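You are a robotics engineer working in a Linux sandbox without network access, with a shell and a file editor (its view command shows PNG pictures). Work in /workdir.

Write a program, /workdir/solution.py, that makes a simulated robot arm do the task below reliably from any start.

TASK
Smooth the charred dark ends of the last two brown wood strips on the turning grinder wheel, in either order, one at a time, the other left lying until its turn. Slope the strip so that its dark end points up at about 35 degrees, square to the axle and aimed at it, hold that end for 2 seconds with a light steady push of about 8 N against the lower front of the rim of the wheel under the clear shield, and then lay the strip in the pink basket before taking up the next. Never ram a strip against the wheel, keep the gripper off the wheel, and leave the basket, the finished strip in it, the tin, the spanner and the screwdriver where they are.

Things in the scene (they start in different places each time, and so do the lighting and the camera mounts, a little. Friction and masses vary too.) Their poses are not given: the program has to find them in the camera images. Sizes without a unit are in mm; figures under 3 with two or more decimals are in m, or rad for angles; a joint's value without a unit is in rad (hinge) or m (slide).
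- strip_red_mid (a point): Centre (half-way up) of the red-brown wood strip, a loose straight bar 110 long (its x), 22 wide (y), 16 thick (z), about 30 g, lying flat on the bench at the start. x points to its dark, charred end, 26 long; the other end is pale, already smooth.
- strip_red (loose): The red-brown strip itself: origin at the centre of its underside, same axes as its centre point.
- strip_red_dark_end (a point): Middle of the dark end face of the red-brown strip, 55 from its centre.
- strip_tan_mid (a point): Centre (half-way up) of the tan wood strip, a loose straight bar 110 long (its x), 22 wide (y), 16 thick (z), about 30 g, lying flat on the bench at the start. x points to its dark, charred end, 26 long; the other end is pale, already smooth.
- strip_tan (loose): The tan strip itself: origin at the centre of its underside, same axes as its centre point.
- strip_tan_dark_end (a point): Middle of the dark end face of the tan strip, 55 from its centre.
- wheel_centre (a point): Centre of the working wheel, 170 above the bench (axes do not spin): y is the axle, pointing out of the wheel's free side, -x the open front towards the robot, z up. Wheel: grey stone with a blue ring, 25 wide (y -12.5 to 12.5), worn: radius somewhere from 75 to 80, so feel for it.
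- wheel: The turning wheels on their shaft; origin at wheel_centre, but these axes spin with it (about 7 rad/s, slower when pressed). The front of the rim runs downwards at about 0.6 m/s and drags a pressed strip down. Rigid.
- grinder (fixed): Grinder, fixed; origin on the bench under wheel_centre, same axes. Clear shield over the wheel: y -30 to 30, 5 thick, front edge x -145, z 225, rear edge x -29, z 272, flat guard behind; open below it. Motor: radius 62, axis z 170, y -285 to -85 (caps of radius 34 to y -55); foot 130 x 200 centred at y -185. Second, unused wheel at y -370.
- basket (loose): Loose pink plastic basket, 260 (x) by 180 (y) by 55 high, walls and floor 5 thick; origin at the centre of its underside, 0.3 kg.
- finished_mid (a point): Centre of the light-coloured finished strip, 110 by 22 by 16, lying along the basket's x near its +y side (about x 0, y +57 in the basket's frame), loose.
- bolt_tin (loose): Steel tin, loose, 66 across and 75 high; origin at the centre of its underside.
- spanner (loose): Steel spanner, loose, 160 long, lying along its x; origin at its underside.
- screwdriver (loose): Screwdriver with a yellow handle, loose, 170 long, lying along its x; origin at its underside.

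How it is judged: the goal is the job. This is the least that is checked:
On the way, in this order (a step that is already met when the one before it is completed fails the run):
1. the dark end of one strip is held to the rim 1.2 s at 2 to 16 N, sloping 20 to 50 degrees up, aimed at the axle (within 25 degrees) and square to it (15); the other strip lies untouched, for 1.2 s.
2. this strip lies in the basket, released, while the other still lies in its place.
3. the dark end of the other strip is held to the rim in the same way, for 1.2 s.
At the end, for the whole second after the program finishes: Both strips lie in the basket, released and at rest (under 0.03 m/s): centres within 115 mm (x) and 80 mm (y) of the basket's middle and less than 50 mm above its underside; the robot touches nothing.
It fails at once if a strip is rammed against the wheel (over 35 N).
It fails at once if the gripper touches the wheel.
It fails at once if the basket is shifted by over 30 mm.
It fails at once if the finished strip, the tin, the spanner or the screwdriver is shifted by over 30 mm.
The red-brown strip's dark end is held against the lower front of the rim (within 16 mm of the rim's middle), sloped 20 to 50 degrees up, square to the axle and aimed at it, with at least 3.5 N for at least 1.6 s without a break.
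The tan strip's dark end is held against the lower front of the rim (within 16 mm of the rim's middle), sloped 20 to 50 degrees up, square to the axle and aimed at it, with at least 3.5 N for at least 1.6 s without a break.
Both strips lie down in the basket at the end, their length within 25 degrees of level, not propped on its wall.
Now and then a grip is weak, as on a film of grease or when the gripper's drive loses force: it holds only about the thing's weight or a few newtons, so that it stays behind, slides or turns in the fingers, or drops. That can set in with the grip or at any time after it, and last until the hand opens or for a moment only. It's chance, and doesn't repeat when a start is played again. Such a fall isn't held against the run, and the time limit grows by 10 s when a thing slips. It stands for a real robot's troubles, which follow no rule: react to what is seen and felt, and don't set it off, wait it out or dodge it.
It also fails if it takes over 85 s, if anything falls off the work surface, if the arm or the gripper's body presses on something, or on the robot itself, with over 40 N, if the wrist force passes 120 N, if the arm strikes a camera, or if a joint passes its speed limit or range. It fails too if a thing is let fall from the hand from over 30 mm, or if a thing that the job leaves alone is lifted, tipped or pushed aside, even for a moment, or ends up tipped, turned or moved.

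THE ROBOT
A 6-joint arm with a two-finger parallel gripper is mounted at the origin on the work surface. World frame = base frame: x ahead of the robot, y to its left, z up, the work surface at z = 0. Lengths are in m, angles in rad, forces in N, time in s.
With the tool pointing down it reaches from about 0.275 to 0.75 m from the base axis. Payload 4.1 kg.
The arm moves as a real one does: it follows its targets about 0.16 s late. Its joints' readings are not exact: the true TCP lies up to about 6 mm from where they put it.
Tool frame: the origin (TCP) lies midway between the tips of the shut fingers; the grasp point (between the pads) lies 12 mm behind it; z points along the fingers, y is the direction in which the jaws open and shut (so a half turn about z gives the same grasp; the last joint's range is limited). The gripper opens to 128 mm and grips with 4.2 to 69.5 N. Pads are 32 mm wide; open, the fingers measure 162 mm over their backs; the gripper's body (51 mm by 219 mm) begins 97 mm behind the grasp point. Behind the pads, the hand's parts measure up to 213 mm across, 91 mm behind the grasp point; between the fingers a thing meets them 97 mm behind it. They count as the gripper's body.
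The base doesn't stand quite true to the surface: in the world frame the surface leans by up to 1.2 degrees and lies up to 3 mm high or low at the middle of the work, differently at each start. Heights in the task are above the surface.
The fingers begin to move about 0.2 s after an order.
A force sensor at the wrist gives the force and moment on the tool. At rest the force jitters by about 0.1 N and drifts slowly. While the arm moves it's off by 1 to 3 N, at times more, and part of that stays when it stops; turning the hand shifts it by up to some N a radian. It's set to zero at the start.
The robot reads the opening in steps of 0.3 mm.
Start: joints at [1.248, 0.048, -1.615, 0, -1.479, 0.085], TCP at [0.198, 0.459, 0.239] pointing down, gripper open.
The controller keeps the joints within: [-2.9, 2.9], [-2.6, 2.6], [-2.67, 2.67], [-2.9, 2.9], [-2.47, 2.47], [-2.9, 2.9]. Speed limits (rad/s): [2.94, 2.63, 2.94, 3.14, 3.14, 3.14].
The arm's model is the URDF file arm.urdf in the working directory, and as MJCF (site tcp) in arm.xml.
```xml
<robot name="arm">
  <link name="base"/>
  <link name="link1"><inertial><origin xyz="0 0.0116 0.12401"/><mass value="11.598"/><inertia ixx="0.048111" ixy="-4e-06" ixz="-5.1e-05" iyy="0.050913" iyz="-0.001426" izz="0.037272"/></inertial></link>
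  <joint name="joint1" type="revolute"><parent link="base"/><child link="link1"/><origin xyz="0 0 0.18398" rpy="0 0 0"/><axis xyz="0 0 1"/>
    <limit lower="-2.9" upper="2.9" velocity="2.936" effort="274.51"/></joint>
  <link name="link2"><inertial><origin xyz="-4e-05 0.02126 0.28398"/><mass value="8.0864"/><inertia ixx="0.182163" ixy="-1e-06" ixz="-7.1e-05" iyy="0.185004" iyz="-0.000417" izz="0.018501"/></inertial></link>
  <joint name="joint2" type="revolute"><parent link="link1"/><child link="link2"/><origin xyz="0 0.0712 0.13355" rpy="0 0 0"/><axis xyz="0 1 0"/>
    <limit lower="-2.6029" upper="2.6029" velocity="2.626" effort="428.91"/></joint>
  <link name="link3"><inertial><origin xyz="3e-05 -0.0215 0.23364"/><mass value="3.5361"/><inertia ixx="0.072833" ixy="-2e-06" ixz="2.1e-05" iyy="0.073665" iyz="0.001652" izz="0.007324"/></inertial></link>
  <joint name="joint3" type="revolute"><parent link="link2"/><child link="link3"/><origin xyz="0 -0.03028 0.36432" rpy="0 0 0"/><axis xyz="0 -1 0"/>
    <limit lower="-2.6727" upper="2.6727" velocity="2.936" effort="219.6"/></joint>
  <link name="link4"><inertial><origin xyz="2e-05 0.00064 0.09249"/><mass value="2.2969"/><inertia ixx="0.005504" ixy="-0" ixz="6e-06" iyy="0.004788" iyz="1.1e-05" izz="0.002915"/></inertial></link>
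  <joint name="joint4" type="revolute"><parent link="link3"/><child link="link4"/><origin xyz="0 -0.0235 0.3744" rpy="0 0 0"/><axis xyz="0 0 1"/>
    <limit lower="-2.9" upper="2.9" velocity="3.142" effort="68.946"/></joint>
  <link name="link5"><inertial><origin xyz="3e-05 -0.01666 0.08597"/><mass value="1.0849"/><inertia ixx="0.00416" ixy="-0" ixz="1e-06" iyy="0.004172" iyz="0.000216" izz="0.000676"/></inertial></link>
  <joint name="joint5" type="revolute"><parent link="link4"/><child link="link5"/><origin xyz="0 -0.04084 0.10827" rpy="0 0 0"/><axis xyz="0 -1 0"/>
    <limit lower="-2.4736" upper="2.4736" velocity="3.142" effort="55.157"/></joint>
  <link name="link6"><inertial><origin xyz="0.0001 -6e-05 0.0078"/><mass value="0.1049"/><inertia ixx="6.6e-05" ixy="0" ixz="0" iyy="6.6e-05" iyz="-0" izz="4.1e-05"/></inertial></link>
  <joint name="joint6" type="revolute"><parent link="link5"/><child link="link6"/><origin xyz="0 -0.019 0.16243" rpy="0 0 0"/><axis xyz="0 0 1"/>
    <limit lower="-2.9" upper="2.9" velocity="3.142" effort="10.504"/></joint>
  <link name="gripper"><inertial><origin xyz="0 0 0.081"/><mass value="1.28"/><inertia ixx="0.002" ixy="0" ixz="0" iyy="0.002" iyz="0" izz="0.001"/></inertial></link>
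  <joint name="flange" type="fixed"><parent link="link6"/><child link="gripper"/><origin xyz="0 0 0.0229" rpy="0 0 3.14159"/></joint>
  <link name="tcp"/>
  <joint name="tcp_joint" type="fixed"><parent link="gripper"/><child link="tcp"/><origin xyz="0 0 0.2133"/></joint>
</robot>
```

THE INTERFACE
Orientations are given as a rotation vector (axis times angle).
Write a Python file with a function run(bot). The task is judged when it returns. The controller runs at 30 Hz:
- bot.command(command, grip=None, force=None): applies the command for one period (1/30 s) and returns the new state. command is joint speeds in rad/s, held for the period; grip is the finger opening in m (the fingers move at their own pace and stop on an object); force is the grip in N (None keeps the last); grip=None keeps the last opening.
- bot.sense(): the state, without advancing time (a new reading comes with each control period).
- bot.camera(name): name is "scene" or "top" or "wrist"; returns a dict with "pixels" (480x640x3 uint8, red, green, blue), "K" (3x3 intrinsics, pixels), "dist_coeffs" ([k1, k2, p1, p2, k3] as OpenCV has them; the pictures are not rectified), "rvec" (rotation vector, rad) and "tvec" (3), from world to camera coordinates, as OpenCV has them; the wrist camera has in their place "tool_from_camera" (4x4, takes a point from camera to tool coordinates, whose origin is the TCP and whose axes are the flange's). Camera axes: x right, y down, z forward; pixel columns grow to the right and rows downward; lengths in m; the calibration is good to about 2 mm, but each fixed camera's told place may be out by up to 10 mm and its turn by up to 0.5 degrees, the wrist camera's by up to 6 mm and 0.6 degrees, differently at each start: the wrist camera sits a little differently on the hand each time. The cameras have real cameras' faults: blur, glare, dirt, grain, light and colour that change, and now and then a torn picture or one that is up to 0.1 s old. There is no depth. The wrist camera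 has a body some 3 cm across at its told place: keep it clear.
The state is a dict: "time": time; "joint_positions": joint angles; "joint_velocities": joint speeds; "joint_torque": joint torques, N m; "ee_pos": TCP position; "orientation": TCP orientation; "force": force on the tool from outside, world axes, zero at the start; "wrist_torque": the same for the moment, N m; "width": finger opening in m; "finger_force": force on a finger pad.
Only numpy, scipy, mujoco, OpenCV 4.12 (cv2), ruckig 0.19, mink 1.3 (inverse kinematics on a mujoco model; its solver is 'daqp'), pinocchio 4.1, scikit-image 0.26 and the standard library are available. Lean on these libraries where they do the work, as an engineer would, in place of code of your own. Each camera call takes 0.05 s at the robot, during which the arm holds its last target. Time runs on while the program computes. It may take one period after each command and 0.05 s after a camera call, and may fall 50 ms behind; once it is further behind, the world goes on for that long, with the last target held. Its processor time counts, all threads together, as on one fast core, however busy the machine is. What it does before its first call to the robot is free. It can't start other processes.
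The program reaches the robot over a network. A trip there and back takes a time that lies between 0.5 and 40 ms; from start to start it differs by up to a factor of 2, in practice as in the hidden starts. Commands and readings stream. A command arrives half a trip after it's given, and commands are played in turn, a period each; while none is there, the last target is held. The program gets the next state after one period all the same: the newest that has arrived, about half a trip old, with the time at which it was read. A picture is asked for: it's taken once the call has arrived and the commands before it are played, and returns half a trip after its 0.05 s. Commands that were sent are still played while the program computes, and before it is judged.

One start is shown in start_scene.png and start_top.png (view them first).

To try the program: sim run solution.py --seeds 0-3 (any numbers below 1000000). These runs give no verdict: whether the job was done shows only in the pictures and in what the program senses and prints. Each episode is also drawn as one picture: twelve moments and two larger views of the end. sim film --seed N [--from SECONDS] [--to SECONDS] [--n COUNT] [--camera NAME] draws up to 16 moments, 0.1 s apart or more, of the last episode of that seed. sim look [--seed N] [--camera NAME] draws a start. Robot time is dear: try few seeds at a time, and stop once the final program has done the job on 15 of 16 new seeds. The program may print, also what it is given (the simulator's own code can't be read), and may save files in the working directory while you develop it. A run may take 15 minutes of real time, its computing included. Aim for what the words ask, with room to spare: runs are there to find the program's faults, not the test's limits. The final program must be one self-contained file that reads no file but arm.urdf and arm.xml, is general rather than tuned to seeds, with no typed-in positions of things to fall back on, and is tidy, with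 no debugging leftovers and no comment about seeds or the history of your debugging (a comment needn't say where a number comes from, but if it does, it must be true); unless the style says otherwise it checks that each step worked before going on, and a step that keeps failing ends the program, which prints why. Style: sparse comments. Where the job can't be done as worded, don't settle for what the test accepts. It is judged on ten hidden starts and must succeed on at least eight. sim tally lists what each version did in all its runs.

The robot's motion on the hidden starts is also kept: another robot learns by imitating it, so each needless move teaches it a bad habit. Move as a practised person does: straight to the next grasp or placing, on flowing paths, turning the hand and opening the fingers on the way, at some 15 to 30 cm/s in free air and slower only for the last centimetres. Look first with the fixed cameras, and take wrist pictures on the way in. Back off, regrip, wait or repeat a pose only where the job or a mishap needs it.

```bash
cd /workdir; ls -la; cat arm.xml; sim --help; nproc
```

View /workdir/start_scene.png

View /workdir/start_top.png

```text
total 788
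drwxr-xr-x  3 agent agent   4096 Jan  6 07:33 .
drwxr-xr-x 23 root  root    4096 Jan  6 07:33 ..
-rw-r--r--  1 agent agent   3057 Jan  1  1970 arm.urdf
-rw-r--r--  1 agent agent   2093 Jan  1  1970 arm.xml
drwxr-xr-x  2 agent agent   4096 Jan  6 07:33 pics
-rw-r--r--  1 agent agent 448534 Jan  1  1970 start_scene.png
-rw-r--r--  1 agent agent 335377 Jan  1  1970 start_top.png
<mujoco model="arm">
  <compiler angle="radian" eulerseq="XYZ"/>
  <worldbody>
    <body name="link1" pos="0 0 0.18398" euler="0 0 0">
      <joint name="joint1" axis="0 0 1" range="-2.9 2.9" armature="11.5"/>
      <inertial pos="0 0.0116 0.12401" mass="11.598" fullinertia="0.048111 0.050913 0.037272 -4e-06 -5.1e-05 -0.001426"/>
      <body name="link2" pos="0 0.0712 0.13355" euler="0 0 0">
        <joint name="joint2" axis="0 1 0" range="-2.6029 2.6029" armature="32.1"/>
        <inertial pos="-4e-05 0.02126 0.28398" mass="8.0864" fullinertia="0.182163 0.185004 0.018501 -1e-06 -7.1e-05 -0.000417"/>
        <body name="link3" pos="0 -0.03028 0.36432" euler="0 0 0">
          <joint name="joint3" axis="0 -1 0" range="-2.6727 2.6727" armature="10.8"/>
          <inertial pos="3e-05 -0.0215 0.23364" mass="3.5361" fullinertia="0.072833 0.073665 0.007324 -2e-06 2.1e-05 0.001652"/>
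          <body name="link4" pos="0 -0.0235 0.3744" euler="0 0 0">
            <joint name="joint4" axis="0 0 1" range="-2.9 2.9" armature="0.627"/>
            <inertial pos="2e-05 0.00064 0.09249" mass="2.2969" fullinertia="0.005504 0.004788 0.002915 -0 6e-06 1.1e-05"/>
            <body name="link5" pos="0 -0.04084 0.10827" euler="0 0 0">
              <joint name="joint5" axis="0 -1 0" range="-2.4736 2.4736" armature="0.413"/>
              <inertial pos="3e-05 -0.01666 0.08597" mass="1.0849" fullinertia="0.00416 0.004172 0.000676 -0 1e-06 0.000216"/>
              <body name="link6" pos="0 -0.019 0.16243" euler="0 0 0">
                <joint name="joint6" axis="0 0 1" range="-2.9 2.9" armature="0.0632"/>
                <inertial pos="0.0001 -6e-05 0.0078" mass="0.1049" fullinertia="6.6e-05 6.6e-05 4.1e-05 0 0 -0"/>
                <body name="gripper" pos="0 0 0.0229" euler="0 0 3.14159">
                  <inertial pos="0 0 0.081" mass="1.28" diaginertia="0.002 0.002 0.001"/>
                  <site name="tcp" pos="0 0 0.2133"/>
                </body>
              </body>
            </body>
          </body>
        </body>
      </body>
    </body>
  </worldbody>
</mujoco>usage: sim [-h] {run,look,film,tally} ...

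positional arguments:
  {run,look,film,tally}

options:
  -h, --help            show this help message and exit
4
```

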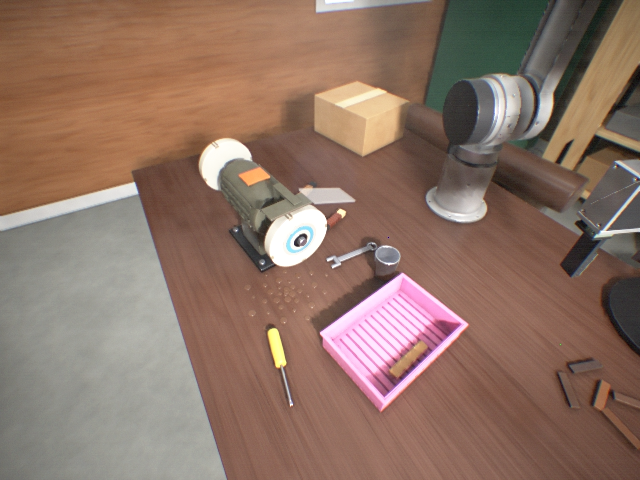

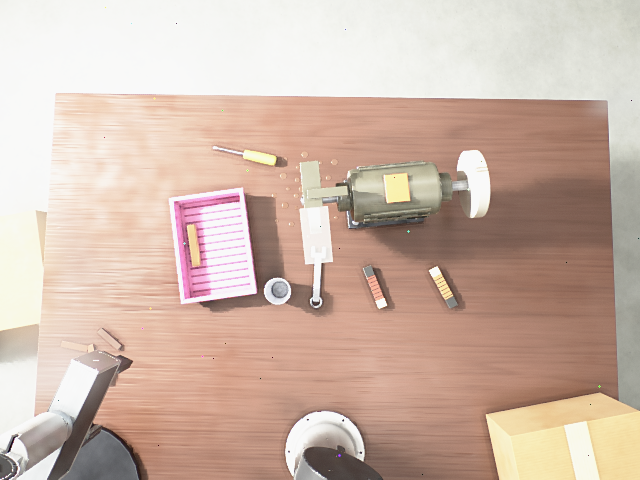

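```bash
cd /workdir; sim run --help; sim look --help; sim film --help; for s in 0 1 2 3 4 5; do sim look --seed $s; done; ls pics
```

```text
usage: sim run [-h] [--seeds SEEDS] [--film] program

positional arguments:
  program

options:
  -h, --help     show this help message and exit
  --seeds SEEDS
  --film
usage: sim look [-h] [--seed SEED] [--camera CAMERA]

options:
  -h, --help       show this help message and exit
  --seed SEED
  --camera CAMERA
usage: sim film [-h] [--seed SEED] [--from START] [--to STOP] [--n N]
                [--camera CAMERA]

options:
  -h, --help       show this help message and exit
  --seed SEED
  --from START
  --to STOP
  --n N
  --camera CAMERA
picture: /workdir/pics/look_1.png
picture: /workdir/pics/look_2.png
picture: /workdir/pics/look_3.png
picture: /workdir/pics/look_4.png
picture: /workdir/pics/look_5.png
picture: /workdir/pics/look_6.png
look_1.png
look_2.png
look_3.png
look_4.png
look_5.png
look_6.png
```

View /workdir/pics/look_2.png

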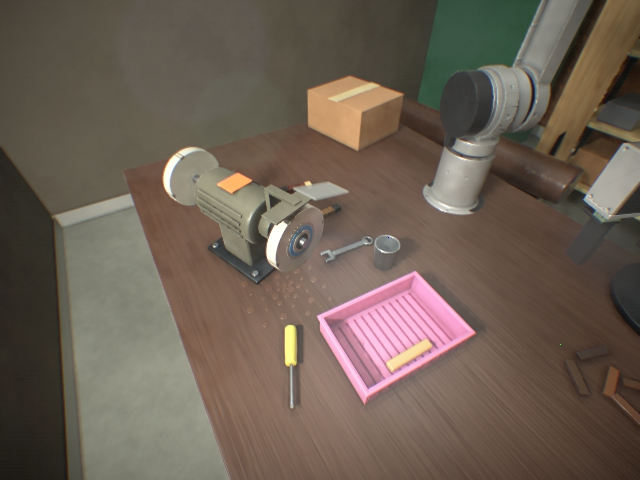

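```bash
cd /workdir; mkdir -p data; cat > cap.py <<'E'
import pickle, time, numpy as np
def run(bot):
    d={'s':bot.sense()}
    for n in ('scene','top','wrist'):
        d[n]=bot.camera(n)
    d['top2']=bot.camera('top'); d['scene2']=bot.camera('scene')
    pickle.dump(d,open('/workdir/data/c_%d.pkl'%(time.time()*1000),'wb'))
    print({k:v for k,v in d['s'].items()})
    for n in ('scene','top','wrist'): print(n,{k:np.round(v,4).tolist() for k,v in d[n].items() if k!='pixels'})
E
time sim run cap.py --seeds 0-1; ls data; sim tally
```

```text
seed 0: ran (1.69 s)
  peaks (forces smoothed over 0.04 s; joint_speed as a share of its limit): {'wrist_N': 0.02, 'joint_speed': 0.0}
  printed:
    {'time': 0.0, 'joint_positions': array([ 1.24788005e+00,  4.81777413e-02, -1.61556373e+00,  8.93725557e-05,
           -1.47893519e+00,  8.48456581e-02]), 'joint_velocities': array([ 9.00329565e-04, -3.71467112e-04, -1.91193838e-03, -5.96173325e-04,
           -8.49067370e-04,  3.37331533e-05]), 'joint_torque': array([-4.59485907e-02, -3.74517674e+01,  3.01356882e+01, -1.40038572e+00,
           -4.33987758e-02,  1.75186894e-03]), 'ee_pos': array([0.1981305 , 0.45852526, 0.23799491]), 'orientation': array([ 2.62471516e+00,  1.72531228e+00, -1.42463524e-03]), 'force': array([0., 0., 0.]), 'wrist_torque': array([-8.55757320e-05, -1.20407789e-03,  7.28359237e-04]), 'finger_force': 0.0, 'width': 0.128582}
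    scene {'K': [[329.5111, 0.0, 319.5], [0.0, 329.5111, 239.5], [0.0, 0.0, 1.0]], 'dist_coeffs': [-0.0091, 0.0116, 0.0, 0.0, 0.0], 'rvec': [0.6962, 2.632, -1.0789], 'tvec': [0.4619, -0.1316, 1.139]}
    top {'K': [[489.59, 0.0, 316.41], [0.0, 489.59, 217.19], [0.0, 0.0, 1.0]], 'dist_coeffs': [0.0, 0.0, 0.0, 0.0, 0.0], 'rvec': [2.1705, -2.1934, 0.0656], 'tvec': [0.0278, 0.5816, 1.2251]}
    wrist {'K': [[432.4, 0.0, 320.5], [0.0, 432.2, 239.9], [0.0, 0.0, 1.0]], 'dist_coeffs': [-0.028, 0.0185, 0.0, 0.0, 0.0], 'tool_from_camera': [[0.0006, -0.9649, -0.2627, 0.0832], [1.0, 0.0007, -0.0004, 0.0145], [0.0005, -0.2627, 0.9649, -0.1936], [0.0, 0.0, 0.0, 1.0]]}
seed 1: ran (1.69 s)
  peaks (forces smoothed over 0.04 s; joint_speed as a share of its limit): {'wrist_N': 0.04, 'joint_speed': 0.0}
  printed:
    {'time': 0.0, 'joint_positions': array([ 1.24791429e+00,  4.81994233e-02, -1.61560334e+00,  7.07900453e-05,
           -1.47893400e+00,  8.49126578e-02]), 'joint_velocities': array([-3.35770321e-04,  3.11558164e-04, -1.11635263e-03, -8.63995597e-05,
            1.49025558e-03,  1.24548674e-03]), 'joint_torque': array([-5.67740460e-01, -3.66958697e+01,  3.02592986e+01, -1.45542777e+00,
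            3.40057925e-02,  4.09943787e-03]), 'ee_pos': array([0.19811585, 0.45851196, 0.23796621]), 'orientation': array([ 2.62469868e+00,  1.72524310e+00, -1.48079064e-03]), 'force': array([0., 0., 0.]), 'wrist_torque': array([0.01395595, 0.00930343, 0.00525875]), 'finger_force': 0.0, 'width': 0.128582}
    scene {'K': [[329.5111, 0.0, 319.5], [0.0, 329.5111, 239.5], [0.0, 0.0, 1.0]], 'dist_coeffs': [-0.0091, 0.0116, 0.0, 0.0, 0.0], 'rvec': [0.7257, 2.5932, -1.1], 'tvec': [0.4531, -0.1507, 1.1124]}
    top {'K': [[489.59, 0.0, 316.41], [0.0, 489.59, 217.19], [0.0, 0.0, 1.0]], 'dist_coeffs': [0.0, 0.0, 0.0, 0.0, 0.0], 'rvec': [2.1658, -2.21, 0.0659], 'tvec': [0.0529, 0.573, 1.2453]}
    wrist {'K': [[432.4, 0.0, 320.5], [0.0, 432.2, 239.9], [0.0, 0.0, 1.0]], 'dist_coeffs': [-0.028, 0.0185, 0.0, 0.0, 0.0], 'tool_from_camera': [[0.0006, -0.9649, -0.2627, 0.0832], [1.0, 0.0007, -0.0004, 0.0145], [0.0005, -0.2627, 0.9649, -0.1936], [0.0, 0.0, 0.0, 1.0]]}
2 run
c_1799220851345.pkl
c_1799220851407.pkl
version 1, cap.py: 2 runs, on seeds 0-1; peak wrist force 0 N, highest fall 0 mm, largest shift of a thing to be left alone 0 mm
The program as it stands hasn't run.

real	0m2.746s
user	0m0.017s
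sys	0m0.012s
```

```bash
cd /workdir; rm data/*; sed -i '/print/d' cap.py; for s in $(seq 0 15); do sim run cap.py --seeds $s >/dev/null; mv data/c_*.pkl data/s$s.pkl; done; cat > mont.py <<'E'
import pickle,cv2,numpy as np
D=[pickle.load(open(f'data/s{i}.pkl','rb')) for i in range(16)]
for n,(y0,y1,x0,x1) in dict(top=(90,370,130,550),scene=(120,440,120,540)).items():
    im=[d[n]['pixels'][y0:y1,x0:x1,::-1] for d in D]
    cv2.imwrite(f'm_{n}.png',np.vstack([np.hstack(im[i:i+4]) for i in range(0,16,4)]))
cv2.imwrite('w.png',D[0]['wrist']['pixels'][...,::-1])
E
python mont.py
```

View /workdir/m_top.png

View /workdir/m_scene.png

View /workdir/w.png

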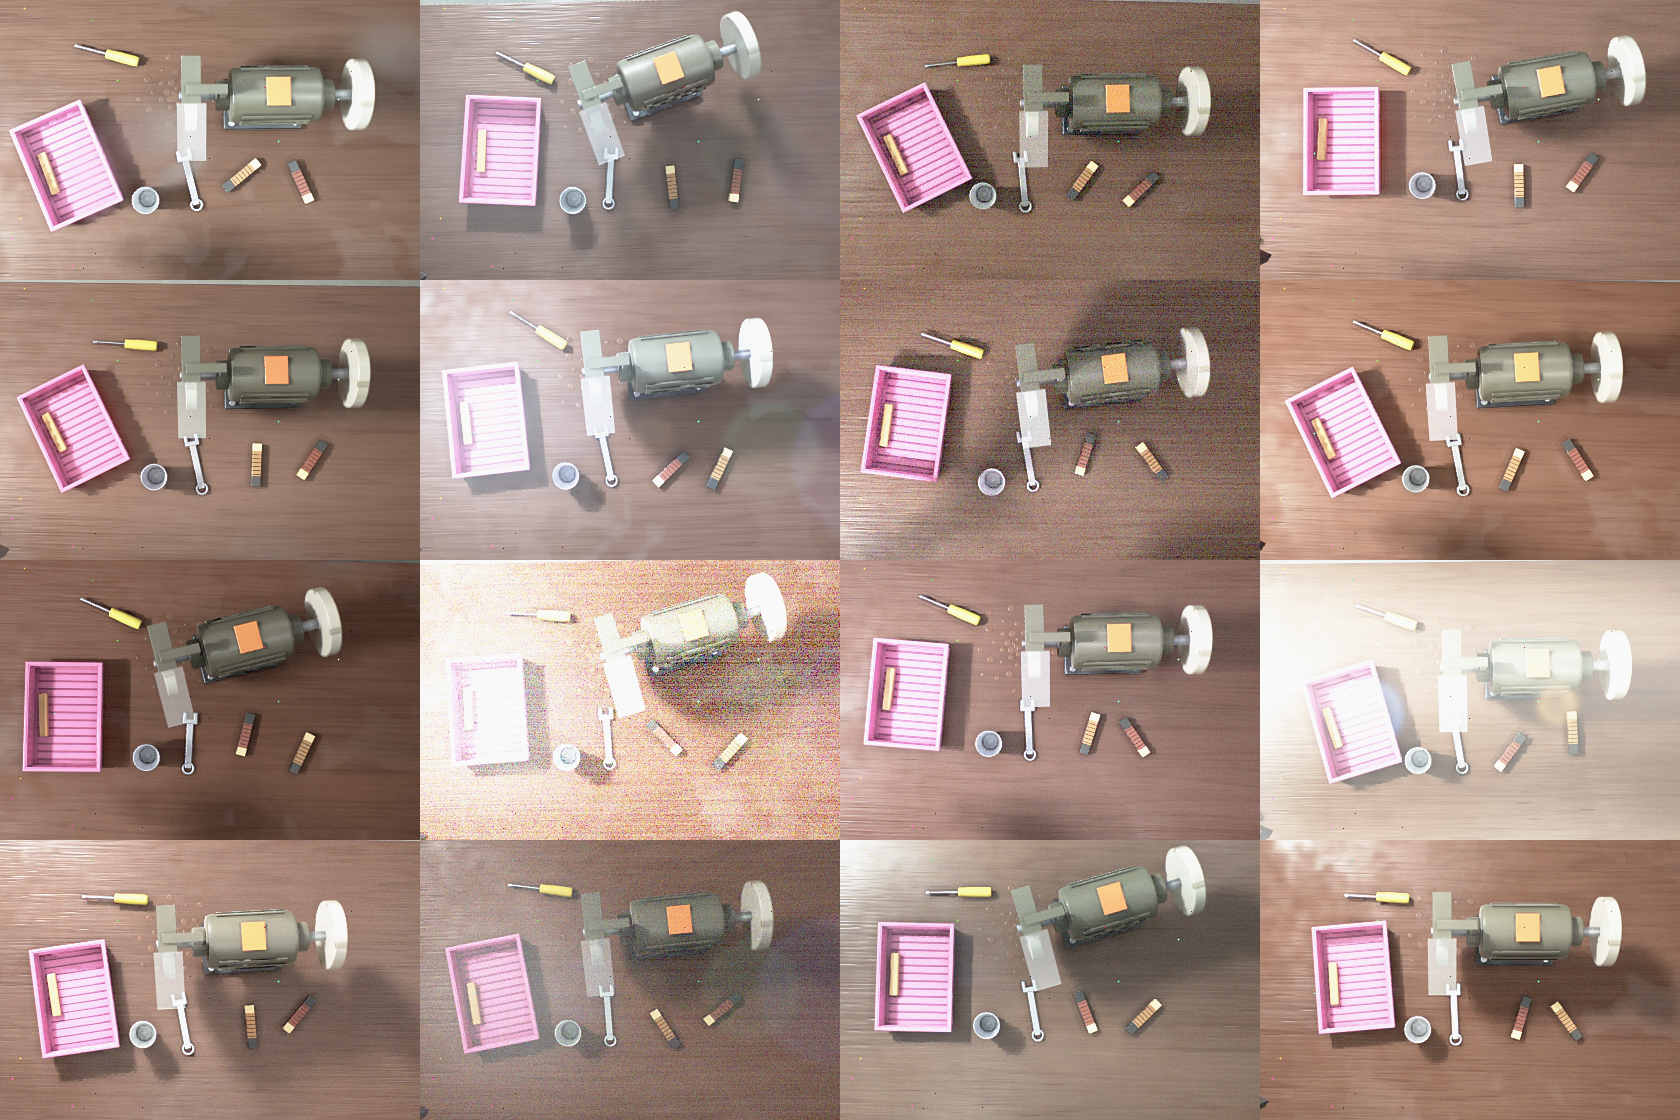

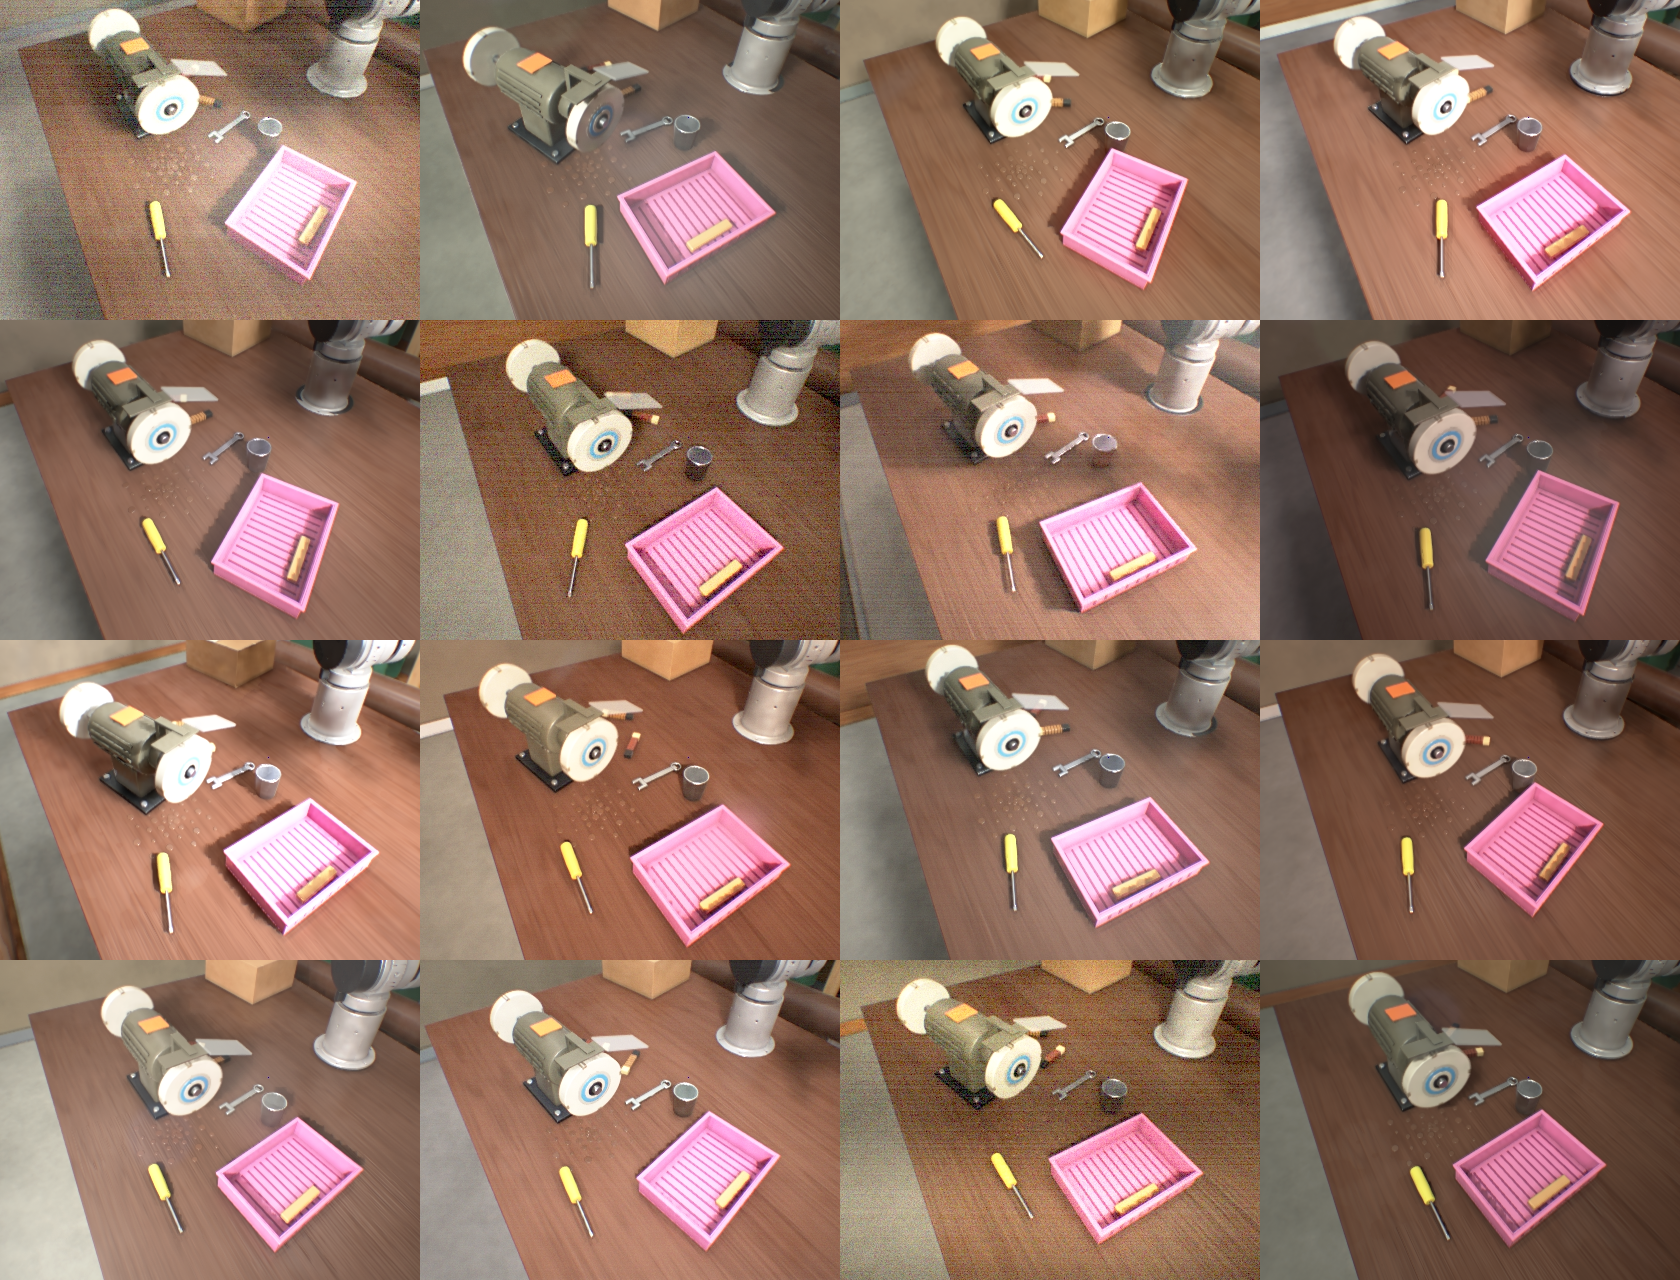

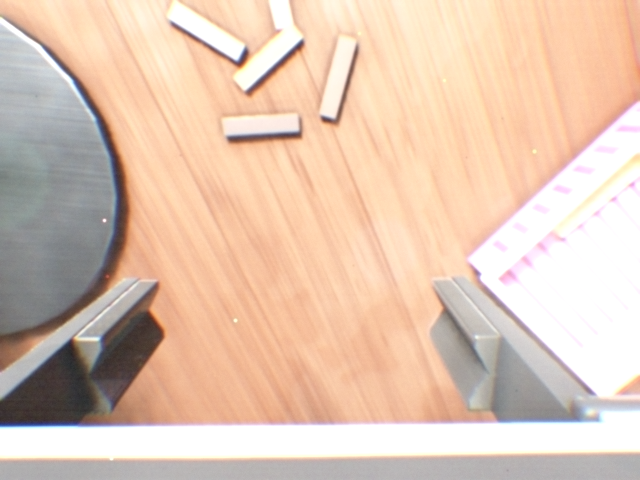

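```bash
cd /workdir; cat > z.py <<'E'
import pickle,cv2,numpy as np
D=[pickle.load(open(f'data/s{i}.pkl','rb')) for i in range(16)]
R=lambda a,f=4:cv2.resize(a[...,::-1],None,fx=f,fy=f,interpolation=cv2.INTER_CUBIC)
cv2.imwrite('z1.png',np.vstack([np.hstack([R(D[i]['top']['pixels'][125:310,290:510]),R(D[i]['scene']['pixels'][125:310,170:390])]) for i in (10,8)]))
im=[cv2.resize(d['wrist']['pixels'][...,::-1],None,fx=.65,fy=.65,interpolation=cv2.INTER_AREA) for d in D]
cv2.imwrite('z2.png',np.vstack([np.hstack(im[i:i+4]) for i in range(0,16,4)]))
for d in D:
    o=[]
    for n in('top','scene'):
        Rm=cv2.Rodrigues(d[n]['rvec'])[0]; o+=[np.round(-Rm.T@d[n]['tvec'],3), d[n]['pixels'].mean((0,1)).round(), d[n+'2']['pixels'].mean((0,1)).round()]
    print(*o,d['wrist']['tool_from_camera'][:3,3].round(4))
E
python z.py
```

View /workdir/z1.png

View /workdir/z2.png

```text
[0.496 0.011 1.263] [166. 149. 139.] [158. 141. 131.] [0.859 0.539 0.707] [146. 126. 108.] [148. 127. 109.] [ 0.0832  0.0145 -0.1936]
[0.494 0.039 1.279] [150. 141. 136.] [150. 141. 136.] [0.874 0.527 0.651] [109.  95.  84.] [108.  95.  83.] [ 0.0832  0.0145 -0.1936]
[0.483 0.034 1.287] [142. 124. 112.] [142. 124. 112.] [0.874 0.547 0.688] [136. 114.  93.] [135. 113.  93.] [ 0.0832  0.0144 -0.1936]
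[0.475 0.028 1.284] [171. 152. 141.] [167. 148. 138.] [0.864 0.538 0.689] [148. 115.  97.] [146. 113.  96.] [ 0.0832  0.0144 -0.1936]
[0.49  0.028 1.283] [151. 134. 121.] [151. 133. 120.] [0.882 0.568 0.683] [123. 102.  90.] [120. 100.  88.] [ 0.0832  0.0145 -0.1936]
[0.486 0.026 1.268] [184. 174. 172.] [176. 166. 165.] [0.867 0.525 0.69 ] [127.  97.  74.] [127.  96.  74.] [ 0.0832  0.0144 -0.1936]
[0.529 0.018 1.277] [145. 125. 115.] [138. 118. 109.] [0.871 0.542 0.691] [160. 125. 105.] [160. 124. 105.] [ 0.0832  0.0145 -0.1936]
[0.457 0.005 1.263] [173. 147. 132.] [174. 147. 132.] [0.846 0.522 0.669] [84. 64. 57.] [84. 64. 57.] [ 0.0832  0.0145 -0.1936]
[0.516 0.045 1.277] [115.  90.  78.] [129. 101.  88.] [0.899 0.549 0.653] [164. 132. 113.] [166. 133. 114.] [ 0.0832  0.0144 -0.1936]
[0.505 0.047 1.285] [227. 208. 196.] [221. 200. 188.] [0.873 0.561 0.661] [147. 113.  93.] [148. 113.  94.] [ 0.0832  0.0145 -0.1936]
[0.53  0.014 1.291] [172. 150. 143.] [179. 157. 150.] [0.871 0.55  0.683] [131. 105.  89.] [131. 105.  89.] [ 0.0832  0.0145 -0.1936]
[0.47  0.036 1.287] [225. 218. 210.] [218. 210. 201.] [0.847 0.569 0.677] [108.  81.  67.] [107.  80.  66.] [ 0.0832  0.0145 -0.1936]
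[0.476 0.055 1.271] [176. 155. 144.] [176. 156. 145.] [0.855 0.562 0.691] [146. 127. 113.] [144. 125. 111.] [ 0.0832  0.0144 -0.1936]
[0.524 0.027 1.289] [135. 119. 112.] [136. 119. 112.] [0.889 0.547 0.685] [142. 117. 103.] [141. 116. 102.] [ 0.0832  0.0144 -0.1936]
[0.494 0.049 1.277] [159. 148. 139.] [160. 150. 140.] [0.87  0.545 0.675] [129. 105.  80.] [125. 101.  78.] [ 0.0832  0.0144 -0.1936]
[0.48  0.02  1.283] [168. 145. 131.] [171. 148. 133.] [0.857 0.513 0.672] [93. 78. 67.] [91. 76. 65.] [ 0.0832  0.0144 -0.1936]
```

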